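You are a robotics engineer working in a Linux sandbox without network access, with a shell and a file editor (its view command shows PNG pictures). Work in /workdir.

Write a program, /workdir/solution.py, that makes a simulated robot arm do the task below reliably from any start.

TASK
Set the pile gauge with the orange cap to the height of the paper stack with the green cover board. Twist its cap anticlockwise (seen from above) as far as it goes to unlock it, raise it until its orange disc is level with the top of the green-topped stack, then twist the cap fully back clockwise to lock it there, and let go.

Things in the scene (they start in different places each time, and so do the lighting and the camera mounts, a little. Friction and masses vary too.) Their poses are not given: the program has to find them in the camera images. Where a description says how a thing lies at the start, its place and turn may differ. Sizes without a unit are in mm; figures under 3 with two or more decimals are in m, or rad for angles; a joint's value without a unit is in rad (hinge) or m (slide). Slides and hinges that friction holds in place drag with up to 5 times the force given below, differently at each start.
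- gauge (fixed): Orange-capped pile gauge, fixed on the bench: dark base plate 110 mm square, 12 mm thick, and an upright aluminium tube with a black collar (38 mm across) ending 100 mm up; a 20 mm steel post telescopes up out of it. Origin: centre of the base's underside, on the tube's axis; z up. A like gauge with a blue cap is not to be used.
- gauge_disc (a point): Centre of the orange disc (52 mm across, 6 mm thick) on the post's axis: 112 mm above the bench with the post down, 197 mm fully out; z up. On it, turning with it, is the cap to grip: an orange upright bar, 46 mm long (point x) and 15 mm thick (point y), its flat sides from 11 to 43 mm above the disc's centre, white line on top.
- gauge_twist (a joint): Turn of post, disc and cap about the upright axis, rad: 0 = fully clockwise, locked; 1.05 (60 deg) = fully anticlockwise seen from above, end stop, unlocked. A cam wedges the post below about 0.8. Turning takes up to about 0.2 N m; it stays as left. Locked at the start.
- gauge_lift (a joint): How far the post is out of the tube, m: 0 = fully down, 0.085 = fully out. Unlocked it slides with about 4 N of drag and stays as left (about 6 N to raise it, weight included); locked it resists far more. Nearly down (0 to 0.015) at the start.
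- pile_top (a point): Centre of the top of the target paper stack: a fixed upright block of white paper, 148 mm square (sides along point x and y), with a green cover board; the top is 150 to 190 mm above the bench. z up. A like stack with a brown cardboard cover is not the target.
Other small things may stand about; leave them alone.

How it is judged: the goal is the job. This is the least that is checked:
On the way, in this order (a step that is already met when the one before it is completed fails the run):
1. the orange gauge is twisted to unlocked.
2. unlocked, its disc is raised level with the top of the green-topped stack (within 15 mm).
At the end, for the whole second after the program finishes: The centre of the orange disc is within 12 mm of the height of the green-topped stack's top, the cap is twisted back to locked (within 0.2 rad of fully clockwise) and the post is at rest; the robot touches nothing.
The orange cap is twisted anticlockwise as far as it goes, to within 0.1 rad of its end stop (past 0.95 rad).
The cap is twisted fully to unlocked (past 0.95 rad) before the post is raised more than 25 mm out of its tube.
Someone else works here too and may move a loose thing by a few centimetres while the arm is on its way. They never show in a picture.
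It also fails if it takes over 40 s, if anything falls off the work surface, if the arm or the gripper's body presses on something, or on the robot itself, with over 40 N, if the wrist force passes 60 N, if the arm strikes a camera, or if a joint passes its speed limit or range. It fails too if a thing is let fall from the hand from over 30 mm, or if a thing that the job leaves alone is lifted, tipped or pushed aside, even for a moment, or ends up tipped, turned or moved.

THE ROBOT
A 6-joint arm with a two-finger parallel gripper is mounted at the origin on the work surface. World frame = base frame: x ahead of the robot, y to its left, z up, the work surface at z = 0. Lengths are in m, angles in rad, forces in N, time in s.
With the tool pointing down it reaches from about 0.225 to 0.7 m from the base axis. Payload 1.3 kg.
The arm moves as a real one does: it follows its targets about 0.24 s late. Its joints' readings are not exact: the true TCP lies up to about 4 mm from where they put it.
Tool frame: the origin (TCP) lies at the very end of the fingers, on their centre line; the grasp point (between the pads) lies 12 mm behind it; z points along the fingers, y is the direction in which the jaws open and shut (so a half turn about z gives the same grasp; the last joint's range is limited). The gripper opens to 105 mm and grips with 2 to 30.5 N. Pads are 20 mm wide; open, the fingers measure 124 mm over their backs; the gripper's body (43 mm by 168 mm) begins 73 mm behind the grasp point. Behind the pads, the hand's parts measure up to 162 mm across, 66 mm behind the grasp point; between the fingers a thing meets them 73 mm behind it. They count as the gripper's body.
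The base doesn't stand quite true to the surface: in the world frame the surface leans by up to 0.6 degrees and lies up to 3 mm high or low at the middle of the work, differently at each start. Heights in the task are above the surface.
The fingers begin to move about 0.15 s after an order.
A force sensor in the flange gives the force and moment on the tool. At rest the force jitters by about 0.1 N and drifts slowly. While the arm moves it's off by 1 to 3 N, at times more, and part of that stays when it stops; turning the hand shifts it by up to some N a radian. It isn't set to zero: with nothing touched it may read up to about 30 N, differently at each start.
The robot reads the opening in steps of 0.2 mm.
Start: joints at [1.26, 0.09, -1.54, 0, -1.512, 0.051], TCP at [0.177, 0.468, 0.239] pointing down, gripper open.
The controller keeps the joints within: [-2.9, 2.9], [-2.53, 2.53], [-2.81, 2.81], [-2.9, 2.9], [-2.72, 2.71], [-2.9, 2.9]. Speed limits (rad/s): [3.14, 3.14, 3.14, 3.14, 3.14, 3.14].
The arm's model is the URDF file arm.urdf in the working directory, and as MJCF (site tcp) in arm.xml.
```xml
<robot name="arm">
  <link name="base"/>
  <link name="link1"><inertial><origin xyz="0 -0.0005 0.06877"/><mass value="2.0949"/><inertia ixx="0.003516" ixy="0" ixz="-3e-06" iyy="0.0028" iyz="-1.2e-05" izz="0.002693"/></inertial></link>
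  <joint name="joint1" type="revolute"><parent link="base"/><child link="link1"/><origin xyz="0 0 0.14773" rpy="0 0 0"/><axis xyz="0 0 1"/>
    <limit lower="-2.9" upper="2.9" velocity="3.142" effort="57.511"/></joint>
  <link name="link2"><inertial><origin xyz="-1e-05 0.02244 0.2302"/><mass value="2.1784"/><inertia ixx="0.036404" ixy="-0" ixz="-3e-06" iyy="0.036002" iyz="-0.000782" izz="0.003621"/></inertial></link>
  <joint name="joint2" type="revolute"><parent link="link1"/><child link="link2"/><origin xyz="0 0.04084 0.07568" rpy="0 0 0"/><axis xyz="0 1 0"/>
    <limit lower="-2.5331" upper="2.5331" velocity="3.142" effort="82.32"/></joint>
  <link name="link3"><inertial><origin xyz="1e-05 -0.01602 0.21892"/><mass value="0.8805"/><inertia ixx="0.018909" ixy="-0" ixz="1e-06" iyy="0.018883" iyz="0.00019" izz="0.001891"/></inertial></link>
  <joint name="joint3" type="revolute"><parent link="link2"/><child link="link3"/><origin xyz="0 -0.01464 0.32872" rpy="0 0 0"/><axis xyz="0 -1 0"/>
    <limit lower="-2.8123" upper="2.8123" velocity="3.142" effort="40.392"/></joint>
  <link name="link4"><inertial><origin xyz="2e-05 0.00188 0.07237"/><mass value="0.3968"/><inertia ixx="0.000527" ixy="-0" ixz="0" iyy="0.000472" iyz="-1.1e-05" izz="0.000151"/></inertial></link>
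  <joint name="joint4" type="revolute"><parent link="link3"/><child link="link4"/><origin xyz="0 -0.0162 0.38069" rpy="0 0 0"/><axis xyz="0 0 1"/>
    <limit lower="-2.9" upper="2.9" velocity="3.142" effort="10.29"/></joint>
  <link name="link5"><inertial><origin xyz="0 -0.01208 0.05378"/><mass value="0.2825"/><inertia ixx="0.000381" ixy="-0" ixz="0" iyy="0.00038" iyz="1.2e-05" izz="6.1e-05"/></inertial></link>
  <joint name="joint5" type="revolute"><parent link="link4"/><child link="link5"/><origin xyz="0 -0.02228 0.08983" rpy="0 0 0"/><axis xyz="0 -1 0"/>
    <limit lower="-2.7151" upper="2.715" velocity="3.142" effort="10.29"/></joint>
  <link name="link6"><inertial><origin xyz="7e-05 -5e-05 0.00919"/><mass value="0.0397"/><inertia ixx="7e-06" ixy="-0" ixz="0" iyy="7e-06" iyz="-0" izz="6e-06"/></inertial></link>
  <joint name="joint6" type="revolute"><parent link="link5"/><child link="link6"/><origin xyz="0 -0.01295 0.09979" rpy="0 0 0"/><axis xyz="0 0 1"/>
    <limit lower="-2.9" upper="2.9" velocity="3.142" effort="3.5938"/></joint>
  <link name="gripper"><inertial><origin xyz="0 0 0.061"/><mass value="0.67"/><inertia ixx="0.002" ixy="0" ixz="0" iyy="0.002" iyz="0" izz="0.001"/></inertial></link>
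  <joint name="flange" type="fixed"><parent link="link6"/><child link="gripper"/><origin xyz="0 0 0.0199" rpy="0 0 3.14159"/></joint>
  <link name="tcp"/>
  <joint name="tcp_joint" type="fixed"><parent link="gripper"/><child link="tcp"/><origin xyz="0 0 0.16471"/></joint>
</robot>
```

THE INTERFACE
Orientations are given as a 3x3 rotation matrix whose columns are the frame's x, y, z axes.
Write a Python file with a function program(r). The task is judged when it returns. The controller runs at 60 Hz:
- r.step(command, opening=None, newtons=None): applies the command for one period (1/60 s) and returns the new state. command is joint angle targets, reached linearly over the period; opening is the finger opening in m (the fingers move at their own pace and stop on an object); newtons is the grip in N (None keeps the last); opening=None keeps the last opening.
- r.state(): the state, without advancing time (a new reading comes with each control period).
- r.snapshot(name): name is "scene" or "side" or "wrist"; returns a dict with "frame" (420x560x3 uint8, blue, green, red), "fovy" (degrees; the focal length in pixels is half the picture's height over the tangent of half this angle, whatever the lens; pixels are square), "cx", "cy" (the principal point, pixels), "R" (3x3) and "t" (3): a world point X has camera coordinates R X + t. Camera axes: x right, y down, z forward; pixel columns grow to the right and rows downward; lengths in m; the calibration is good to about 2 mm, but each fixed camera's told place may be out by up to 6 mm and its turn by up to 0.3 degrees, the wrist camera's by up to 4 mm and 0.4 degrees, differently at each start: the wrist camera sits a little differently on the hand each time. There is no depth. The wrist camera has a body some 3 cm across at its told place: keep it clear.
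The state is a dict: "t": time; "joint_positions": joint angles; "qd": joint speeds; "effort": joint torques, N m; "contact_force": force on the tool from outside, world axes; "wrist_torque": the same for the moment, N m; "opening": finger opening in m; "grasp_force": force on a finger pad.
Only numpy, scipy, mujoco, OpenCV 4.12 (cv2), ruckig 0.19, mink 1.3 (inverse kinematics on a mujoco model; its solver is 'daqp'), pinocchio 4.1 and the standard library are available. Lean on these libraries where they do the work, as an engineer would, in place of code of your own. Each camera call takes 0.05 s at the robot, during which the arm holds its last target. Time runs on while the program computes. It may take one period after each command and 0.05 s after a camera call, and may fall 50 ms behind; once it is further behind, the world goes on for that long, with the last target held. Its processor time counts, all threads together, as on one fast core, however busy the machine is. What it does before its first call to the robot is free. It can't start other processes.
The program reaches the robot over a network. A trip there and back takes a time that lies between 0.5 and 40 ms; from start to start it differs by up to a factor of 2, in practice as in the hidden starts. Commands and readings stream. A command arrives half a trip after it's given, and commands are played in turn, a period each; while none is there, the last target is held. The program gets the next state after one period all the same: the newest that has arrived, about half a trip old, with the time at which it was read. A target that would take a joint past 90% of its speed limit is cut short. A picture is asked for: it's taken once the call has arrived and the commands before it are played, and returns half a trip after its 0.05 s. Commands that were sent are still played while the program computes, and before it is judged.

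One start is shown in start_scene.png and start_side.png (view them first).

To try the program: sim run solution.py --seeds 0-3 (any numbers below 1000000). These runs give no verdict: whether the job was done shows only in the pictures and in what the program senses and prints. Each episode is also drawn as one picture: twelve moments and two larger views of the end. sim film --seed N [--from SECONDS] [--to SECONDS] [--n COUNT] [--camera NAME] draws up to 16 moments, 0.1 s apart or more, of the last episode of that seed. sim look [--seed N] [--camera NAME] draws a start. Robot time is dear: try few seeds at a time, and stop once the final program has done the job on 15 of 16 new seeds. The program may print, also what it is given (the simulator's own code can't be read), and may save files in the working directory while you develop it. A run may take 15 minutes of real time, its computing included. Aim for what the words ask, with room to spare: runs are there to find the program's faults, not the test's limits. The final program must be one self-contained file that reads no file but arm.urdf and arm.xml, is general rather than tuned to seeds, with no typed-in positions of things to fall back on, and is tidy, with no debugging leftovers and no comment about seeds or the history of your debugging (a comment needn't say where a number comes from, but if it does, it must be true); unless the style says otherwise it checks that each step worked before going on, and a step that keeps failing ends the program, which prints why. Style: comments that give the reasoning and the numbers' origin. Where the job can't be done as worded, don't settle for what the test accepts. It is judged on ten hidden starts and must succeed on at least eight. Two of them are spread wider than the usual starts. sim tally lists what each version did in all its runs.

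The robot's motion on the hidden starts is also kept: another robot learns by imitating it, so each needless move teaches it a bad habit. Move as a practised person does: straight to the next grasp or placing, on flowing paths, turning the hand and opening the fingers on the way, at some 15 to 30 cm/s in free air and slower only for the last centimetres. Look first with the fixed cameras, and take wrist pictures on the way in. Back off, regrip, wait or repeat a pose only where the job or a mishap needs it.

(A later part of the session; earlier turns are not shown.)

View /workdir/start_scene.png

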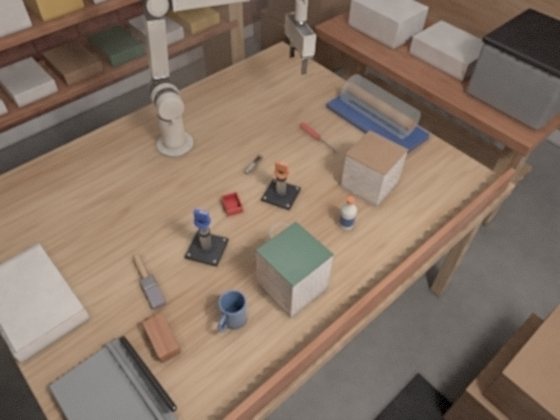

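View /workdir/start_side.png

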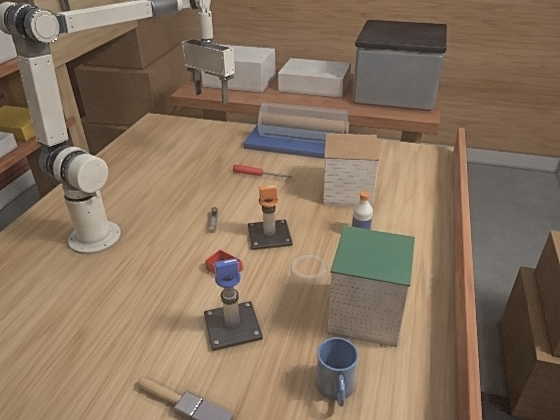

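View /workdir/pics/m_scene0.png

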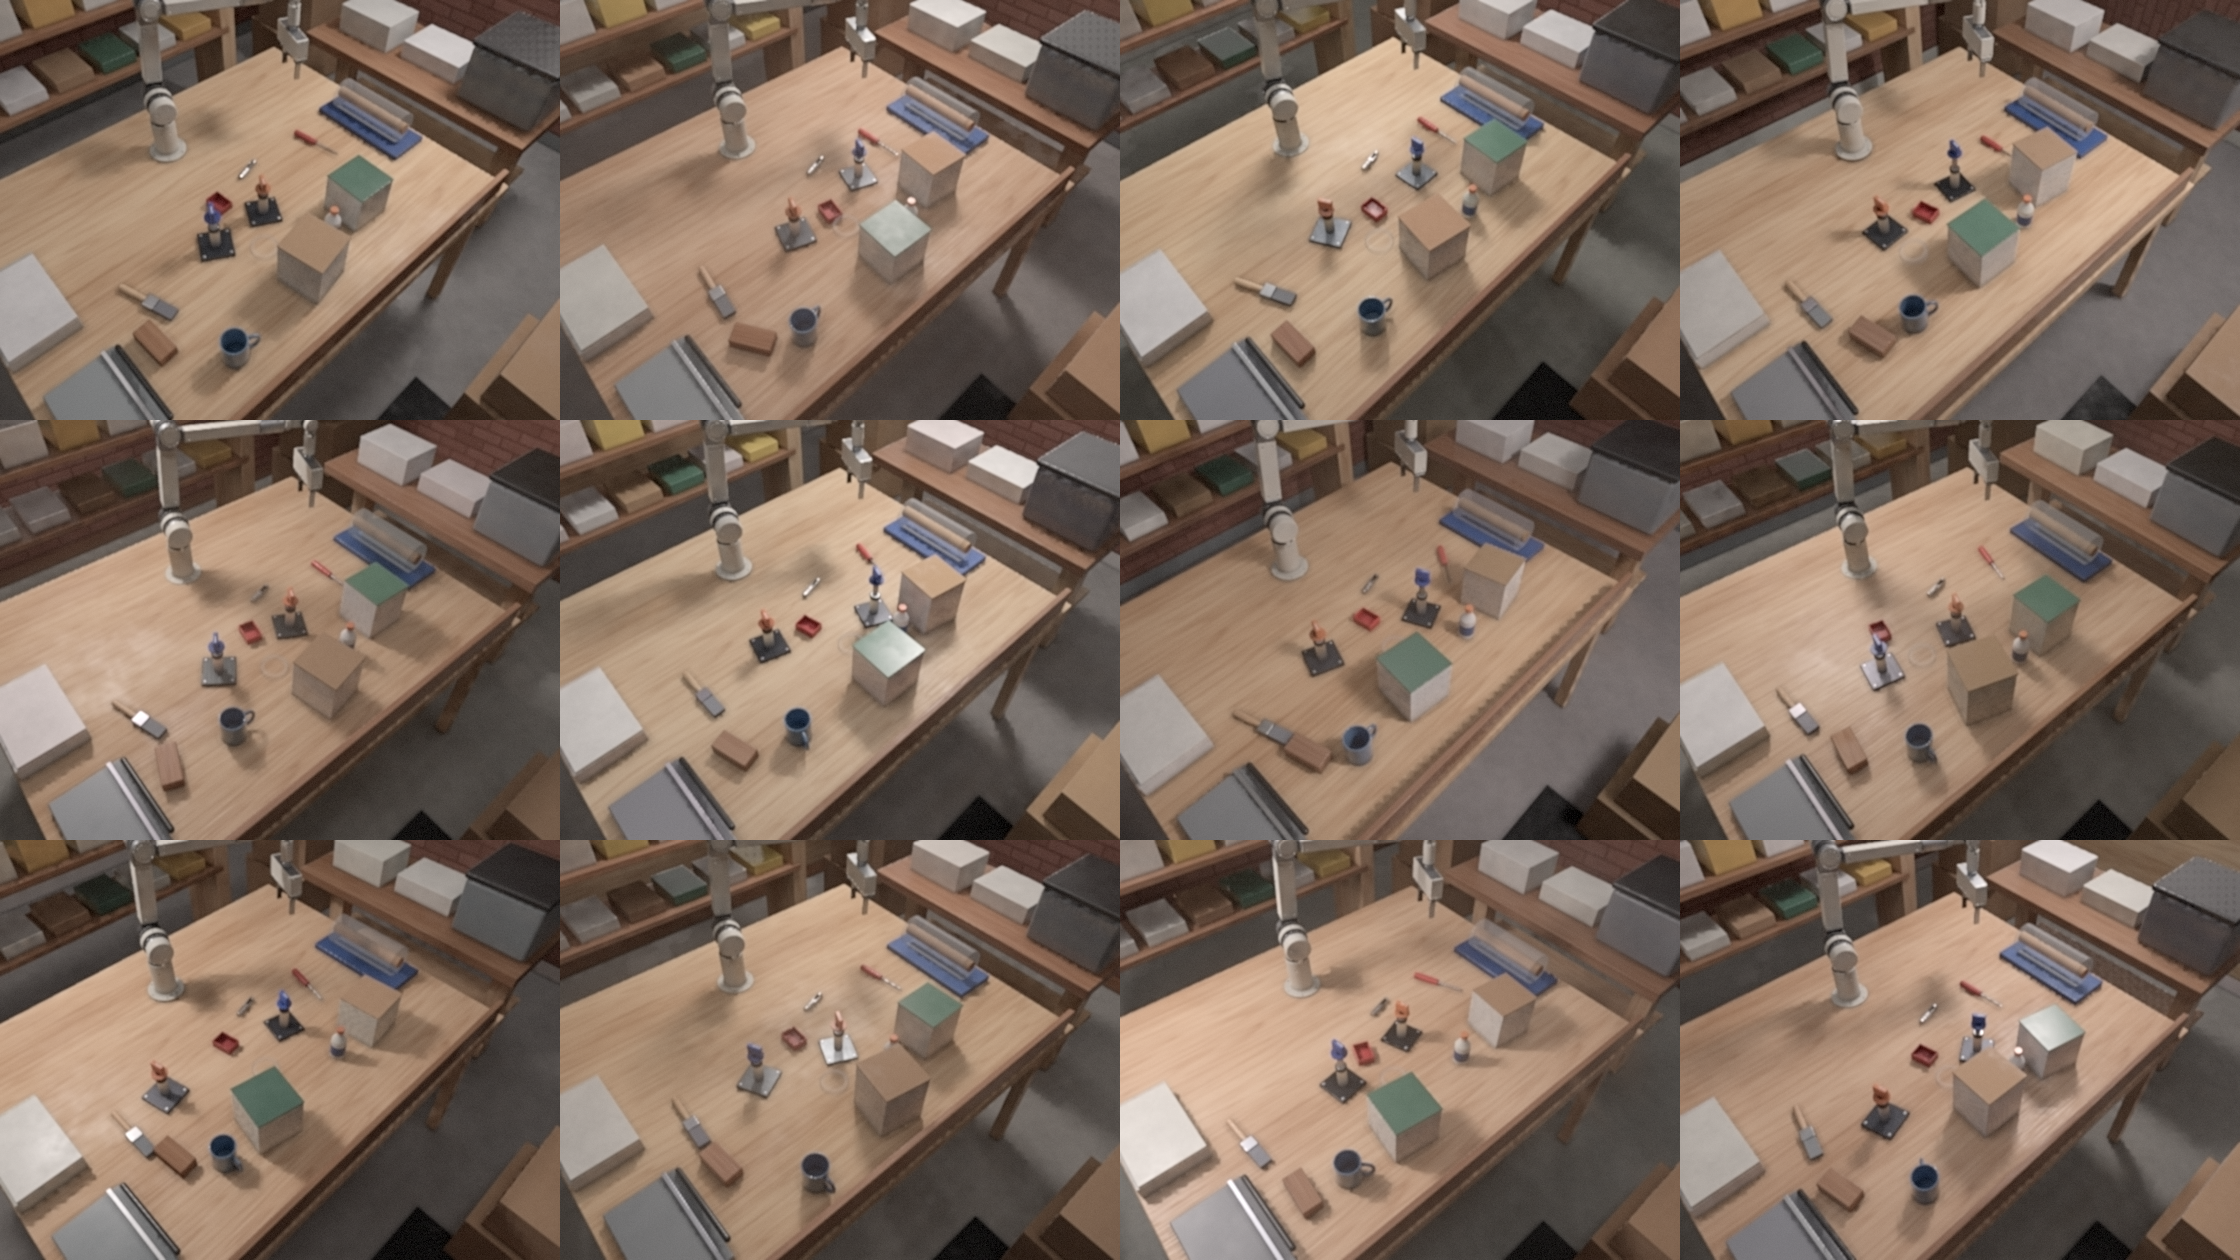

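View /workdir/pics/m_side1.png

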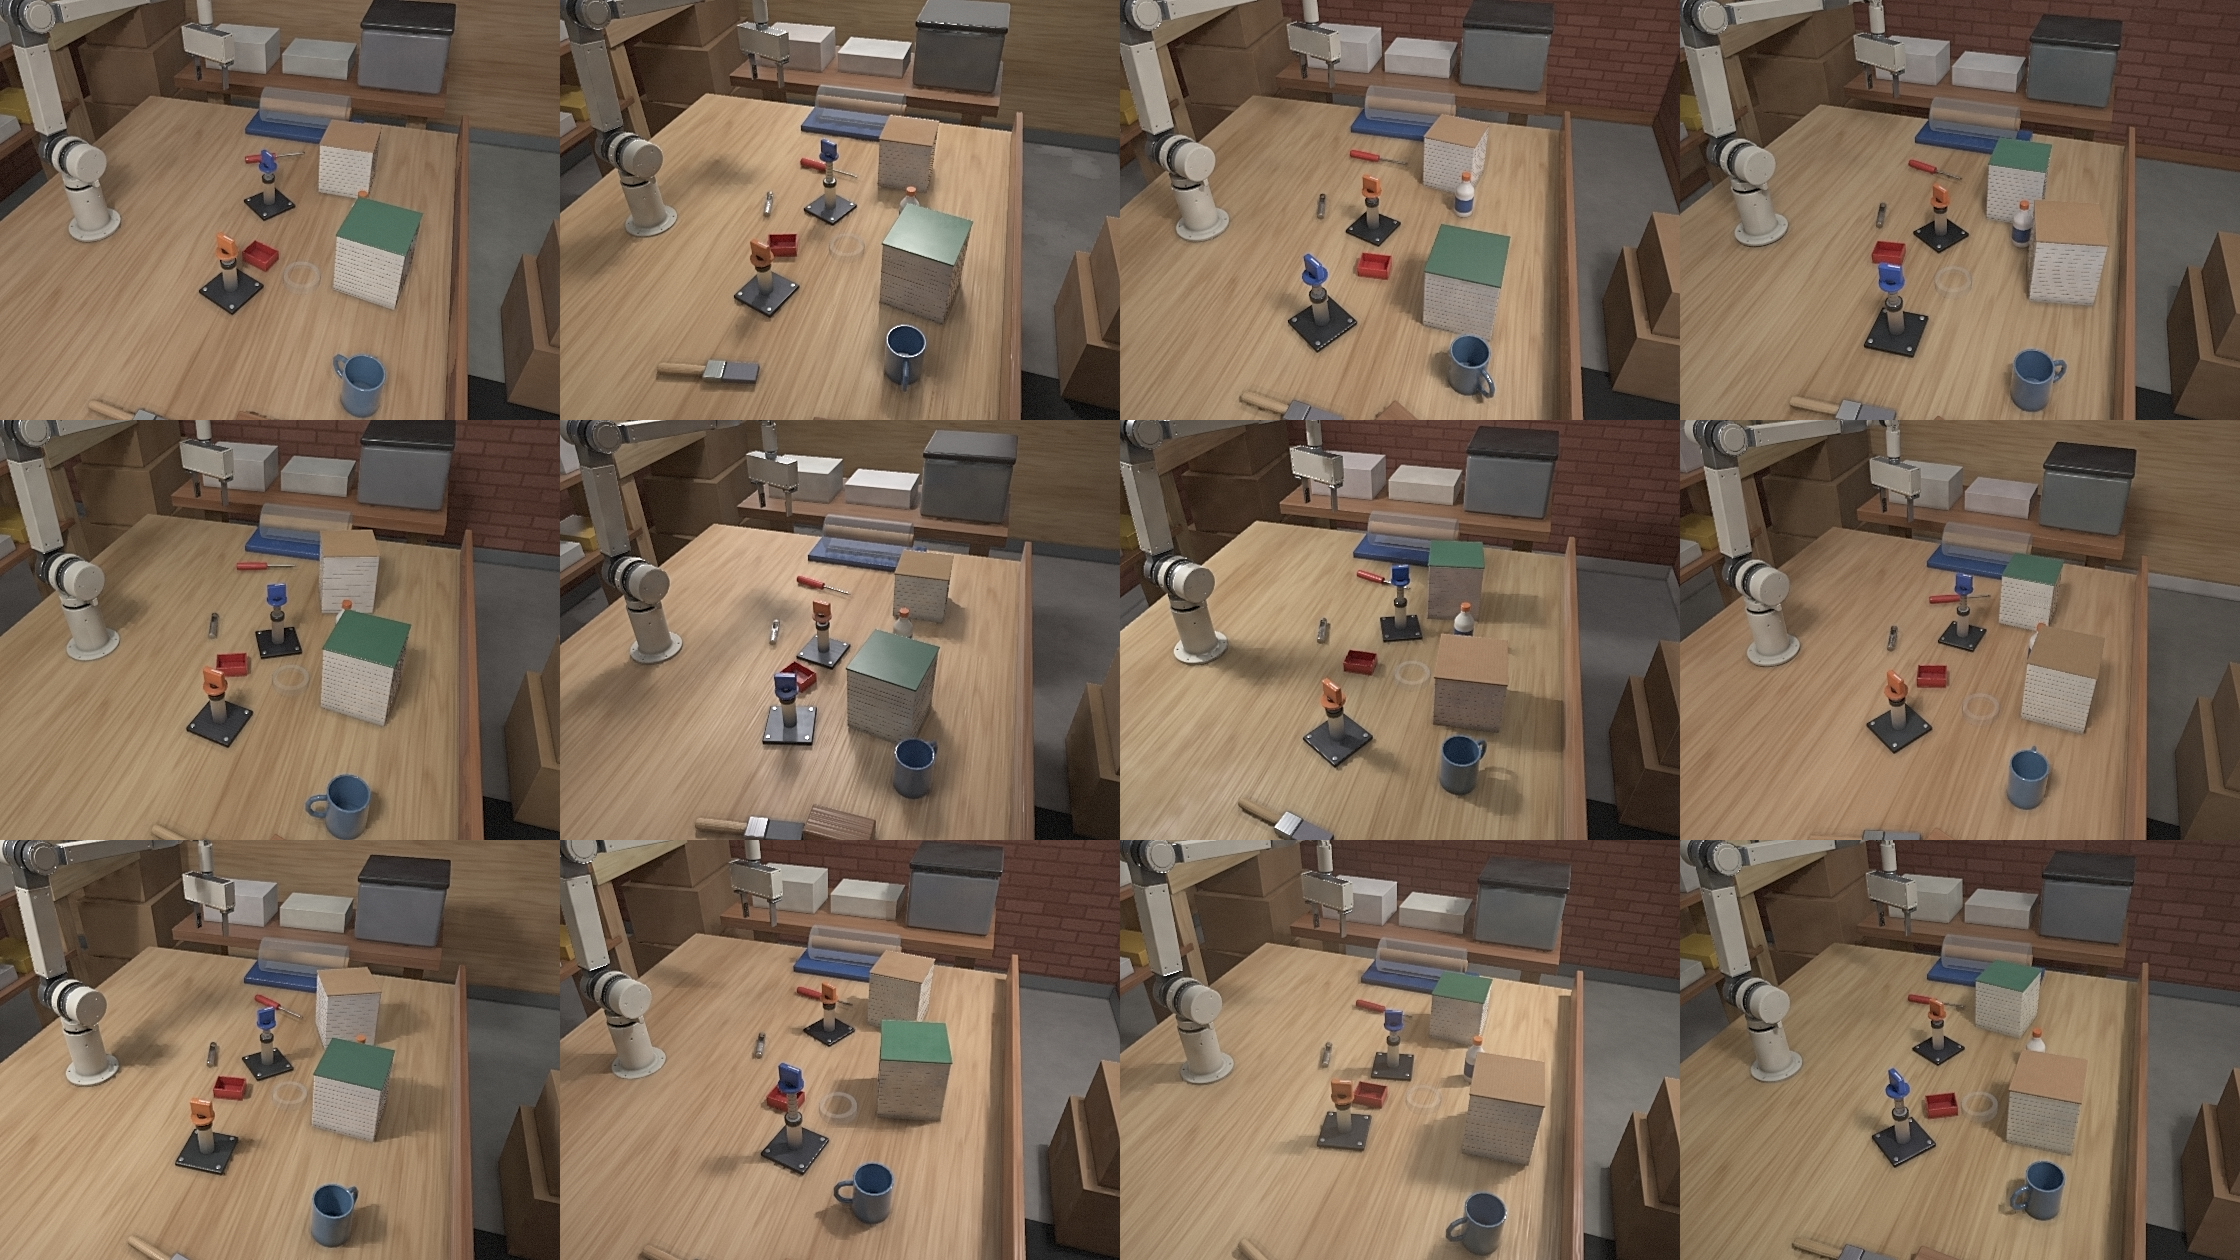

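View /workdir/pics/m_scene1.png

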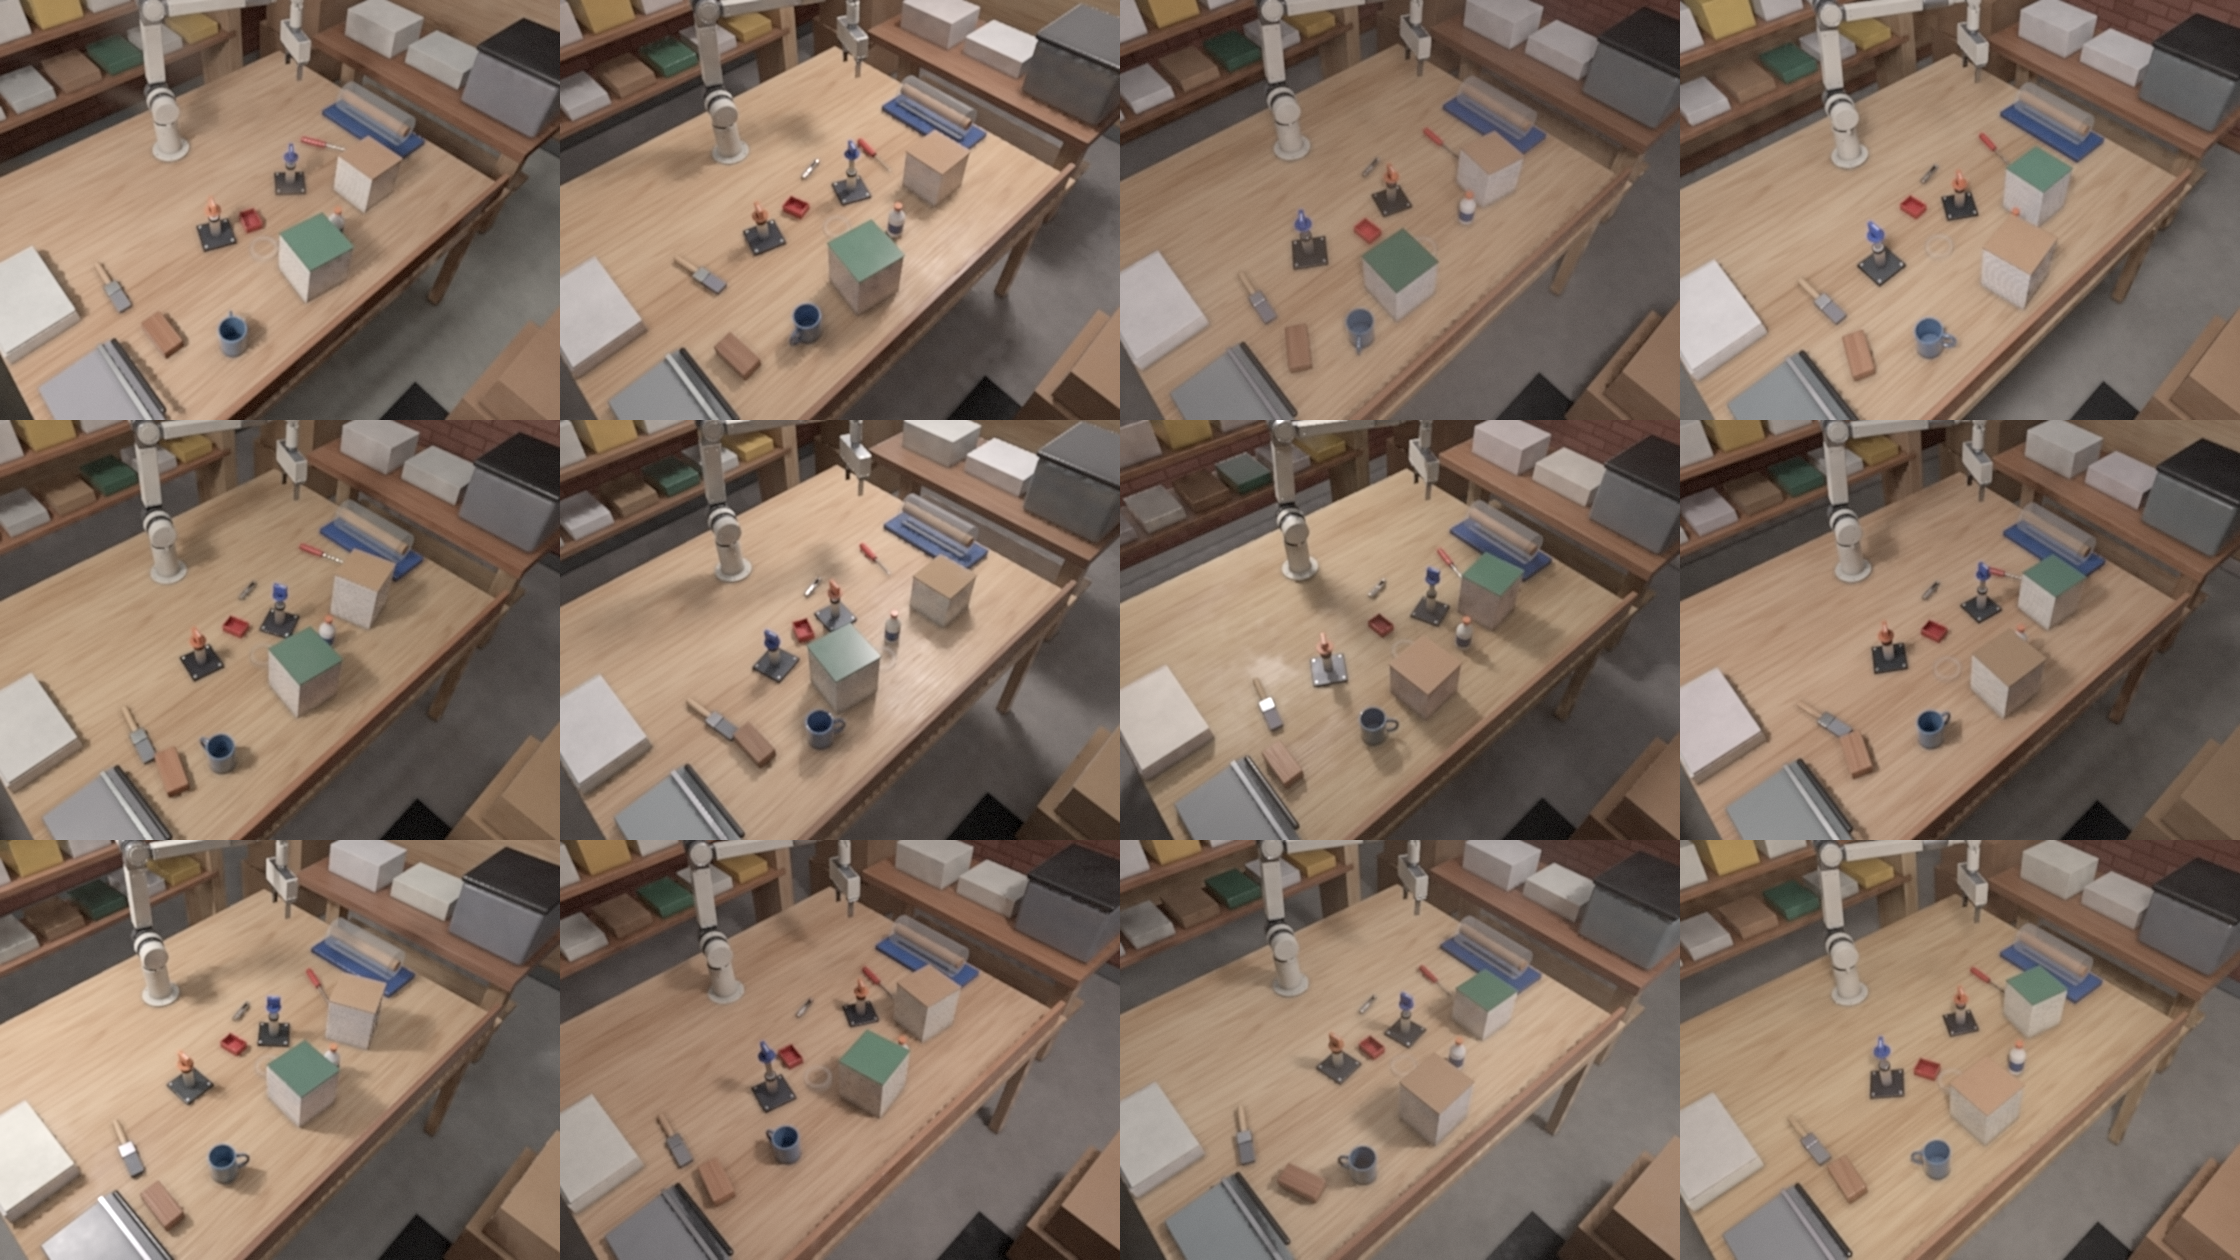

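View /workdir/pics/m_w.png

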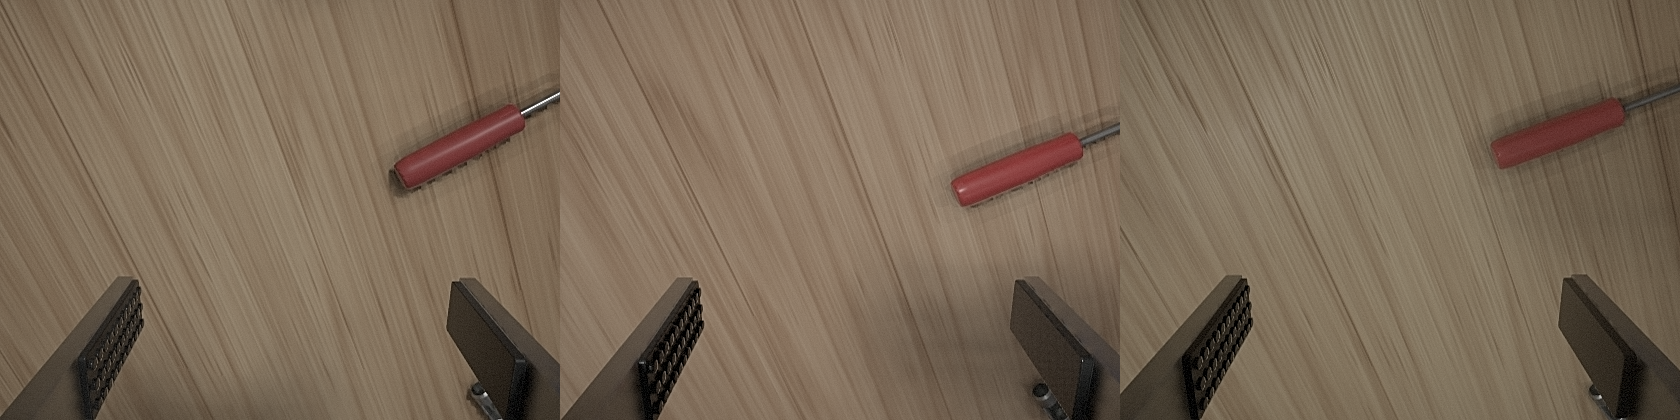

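```bash
cd /workdir; cat > z.py <<'E'
import pickle,cv2,numpy as np
D=[pickle.load(open(f'data/s{i}.pkl','rb')) for i in range(24)]
a=cv2.resize(D[1]['side']['frame'][140:330,180:440],None,fx=4,fy=4,interpolation=cv2.INTER_CUBIC)
b=cv2.resize(D[6]['side']['frame'][150:340,160:420],None,fx=4,fy=4,interpolation=cv2.INTER_CUBIC)
c=cv2.resize(D[1]['scene']['frame'][110:300,180:440],None,fx=4,fy=4,interpolation=cv2.INTER_CUBIC)
d=cv2.resize(D[6]['scene']['frame'][120:310,160:420],None,fx=4,fy=4,interpolation=cv2.INTER_CUBIC)
cv2.imwrite('pics/z.png',np.vstack([np.hstack([a,b]),np.hstack([c,d])]))
cv2.imwrite('pics/z2.png',np.hstack([cv2.resize(D[2][n]['frame'],None,fx=2,fy=2,interpolation=cv2.INTER_CUBIC) for n in ('side','scene')]))
import mujoco
m=mujoco.MjModel.from_xml_path('arm.xml');d=mujoco.MjData(m)
for k in range(3):
  d.qpos[:]=D[k]['state']['joint_positions'];mujoco.mj_kinematics(m,d)
  p=d.site_xpos[0];Rt=d.site_xmat[0].reshape(3,3);s=D[k]['wrist'];R=np.array(s['R'])
  print(Rt.round(3),Rt.T@(-R.T@s['t']-p),(R@Rt).round(4))
E
python z.py
```

View /workdir/pics/z.png

View /workdir/pics/z2.png

```text
[[ 0.353  0.936 -0.001]
 [ 0.936 -0.353 -0.003]
 [-0.003  0.    -1.   ]] [ 0.07485386 -0.00474307 -0.14561691] [[ 1.600e-03  1.000e+00  4.000e-04]
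 [-9.587e-01  1.600e-03 -2.845e-01]
 [-2.845e-01  1.000e-04  9.587e-01]]
[[ 0.353  0.936 -0.001]
 [ 0.936 -0.353 -0.003]
 [-0.003  0.    -1.   ]] [ 0.0748501  -0.00475253 -0.14562452] [[ 1.600e-03  1.000e+00  4.000e-04]
 [-9.587e-01  1.600e-03 -2.845e-01]
 [-2.845e-01  0.000e+00  9.587e-01]]
[[ 0.353  0.936 -0.001]
 [ 0.936 -0.353 -0.003]
 [-0.003  0.    -1.   ]] [ 0.07485021 -0.00474668 -0.14562518] [[ 1.600e-03  1.000e+00  4.000e-04]
 [-9.587e-01  1.600e-03 -2.845e-01]
 [-2.845e-01  1.000e-04  9.587e-01]]
```

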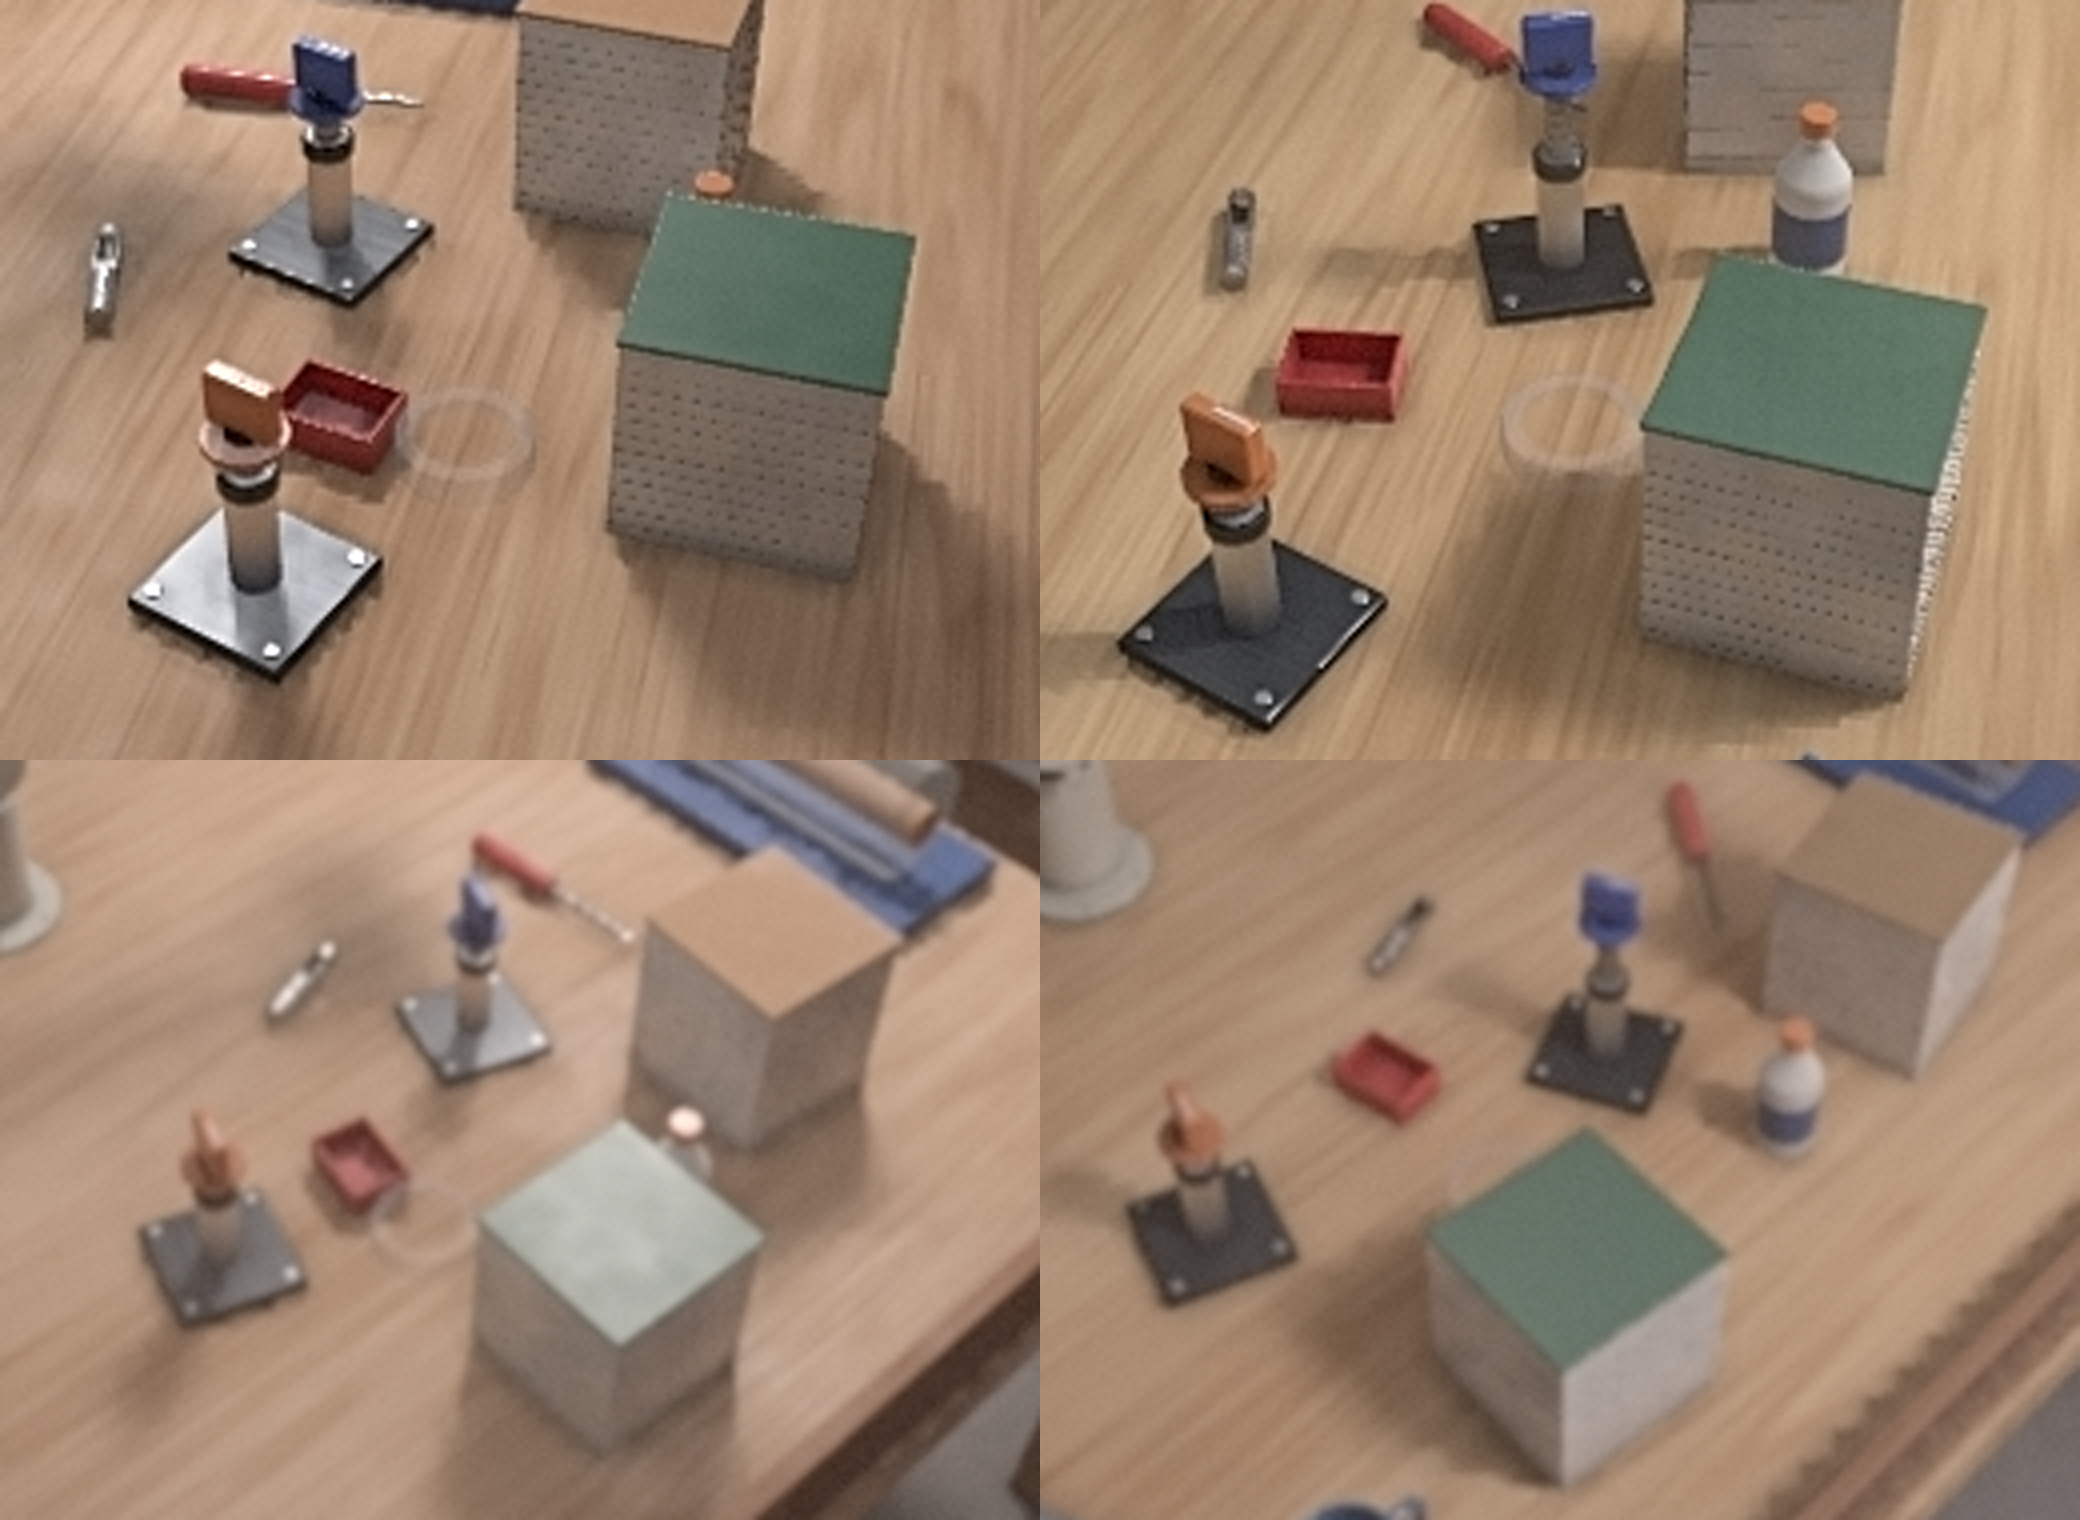

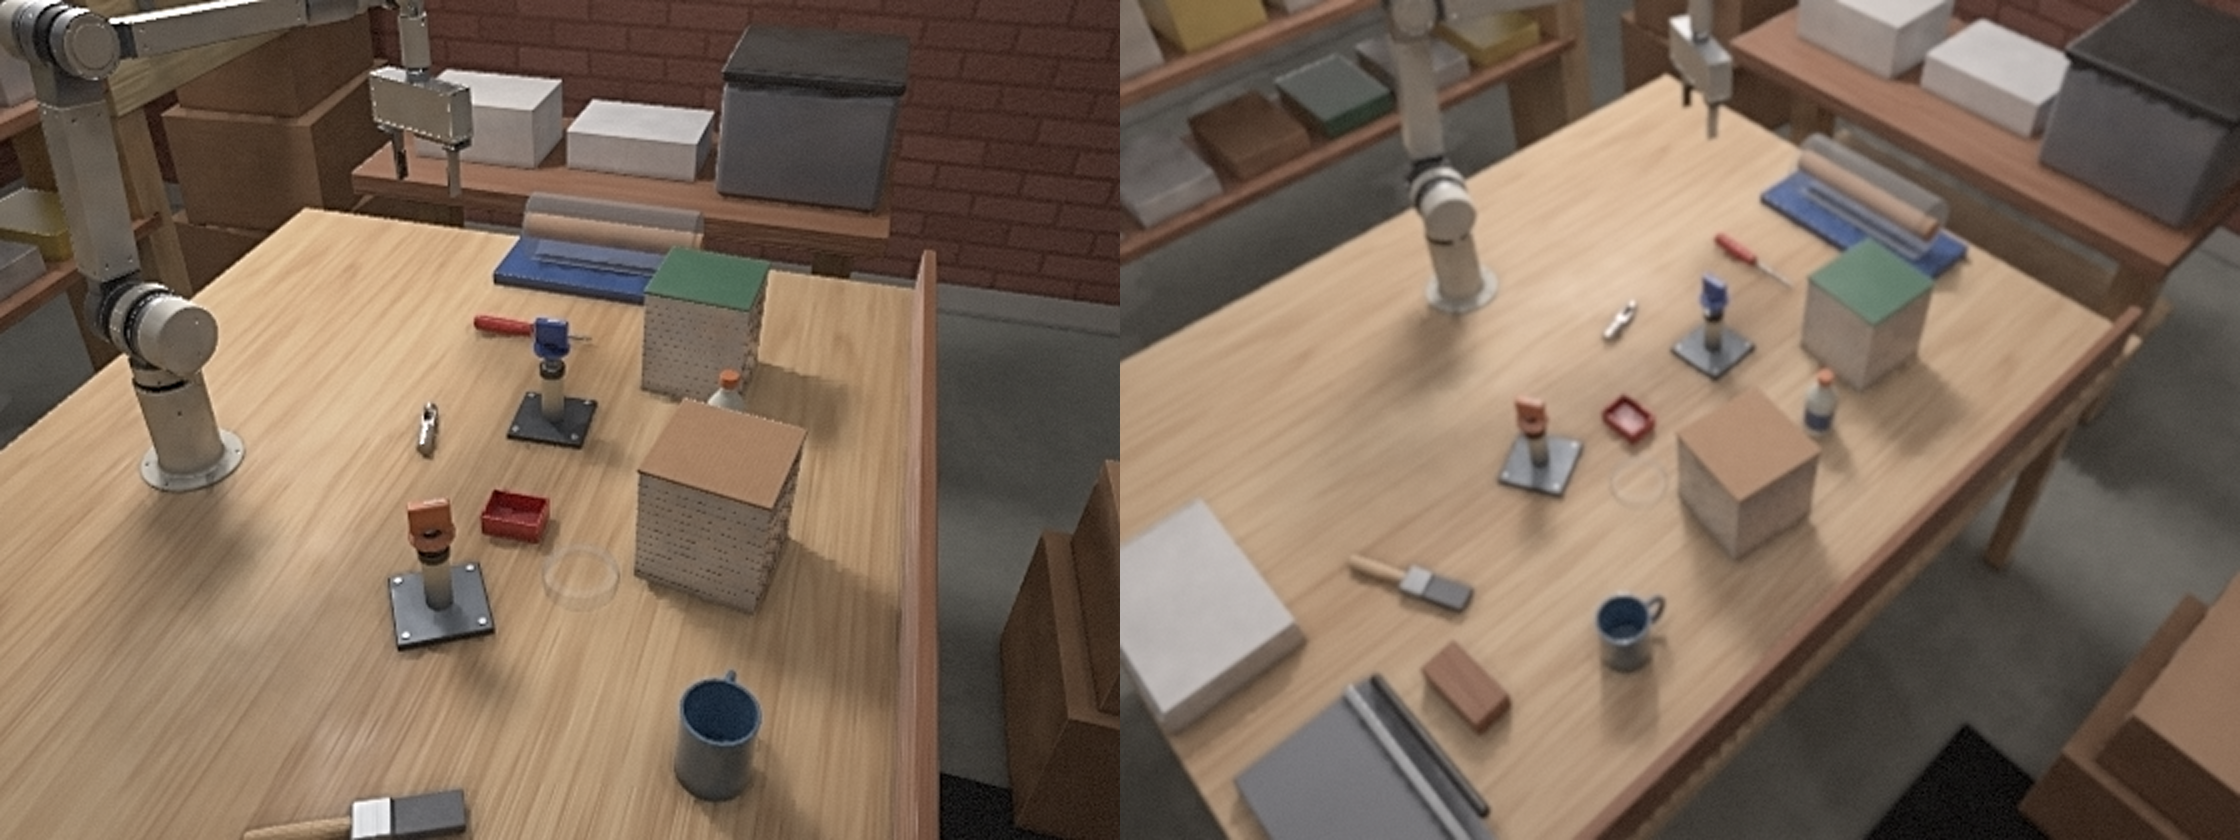

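```bash
cd /workdir; cat > z.py <<'E'
import pickle,cv2,numpy as np
from scipy.ndimage import map_coordinates as mc
D=[pickle.load(open(f'data/s{i}.pkl','rb')) for i in range(24)]
def bow(im,p,q):
    g=im.astype(float).mean(2);p=np.array(p,float);q=np.array(q,float);d=(q-p)/np.linalg.norm(q-p);n=np.array([-d[1],d[0]])
    u=np.linspace(0,1,60);s=np.arange(-5,5.01,.1);P=p+u[:,None]*(q-p);X=P[:,None]+s[None,:,None]*n
    v=mc(g,[X[...,1],X[...,0]],order=3);o=s[np.abs(np.gradient(v,axis=1)).argmax(1)]
    k=np.ones(60,bool)
    for _ in range(4):
        c=np.polyfit(u[k],o[k],2);e=o-np.polyval(c,u);k=np.abs(e)<max(.4,1.5*np.median(abs(e)))
    return c[0]/4,k.sum()
print(bow(D[2]['side']['frame'],(467,135),(469,415)),bow(D[2]['scene']['frame'],(3,178),(270,38)),bow(D[2]['side']['frame'],(2,226),(150,106)))
out=[]
for n in ('side','scene'):
  row=[];row2=[]
  for i in (1,9,13,22):
    f=cv2.GaussianBlur(D[i][n]['frame'].astype(np.float32),(0,0),.8)[100:340,130:450]+8
    L=np.log(f);a=L[...,2]-L[...,1];b=L[...,1]-L[...,0]
    print(n,i,np.median(a),np.median(b))
    a-=np.median(a);b-=np.median(b)
    row.append(cv2.applyColorMap(np.clip(128+a*250,0,255).astype('u1'),cv2.COLORMAP_JET));row2.append(cv2.applyColorMap(np.clip(128+b*250,0,255).astype('u1'),cv2.COLORMAP_JET))
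  out+=[np.hstack(row),np.hstack(row2)]
cv2.imwrite('pics/z.png',cv2.resize(np.vstack(out),None,fx=1.5,fy=1.5))
E
python z.py
```

View /workdir/pics/z.png

```text
(np.float64(-1.227891386582699), np.int64(41)) (np.float64(-0.07880120206671708), np.int64(53)) (np.float64(0.03040171563382826), np.int64(47))
side 1 0.19192576 0.18102288
side 9 0.18209124 0.21593666
side 13 0.17116857 0.21880078
side 22 0.1596973 0.21772456
scene 1 0.17757154 0.15374947
scene 9 0.17033195 0.1717422
scene 13 0.1639328 0.1665492
scene 22 0.14820504 0.15939546
```

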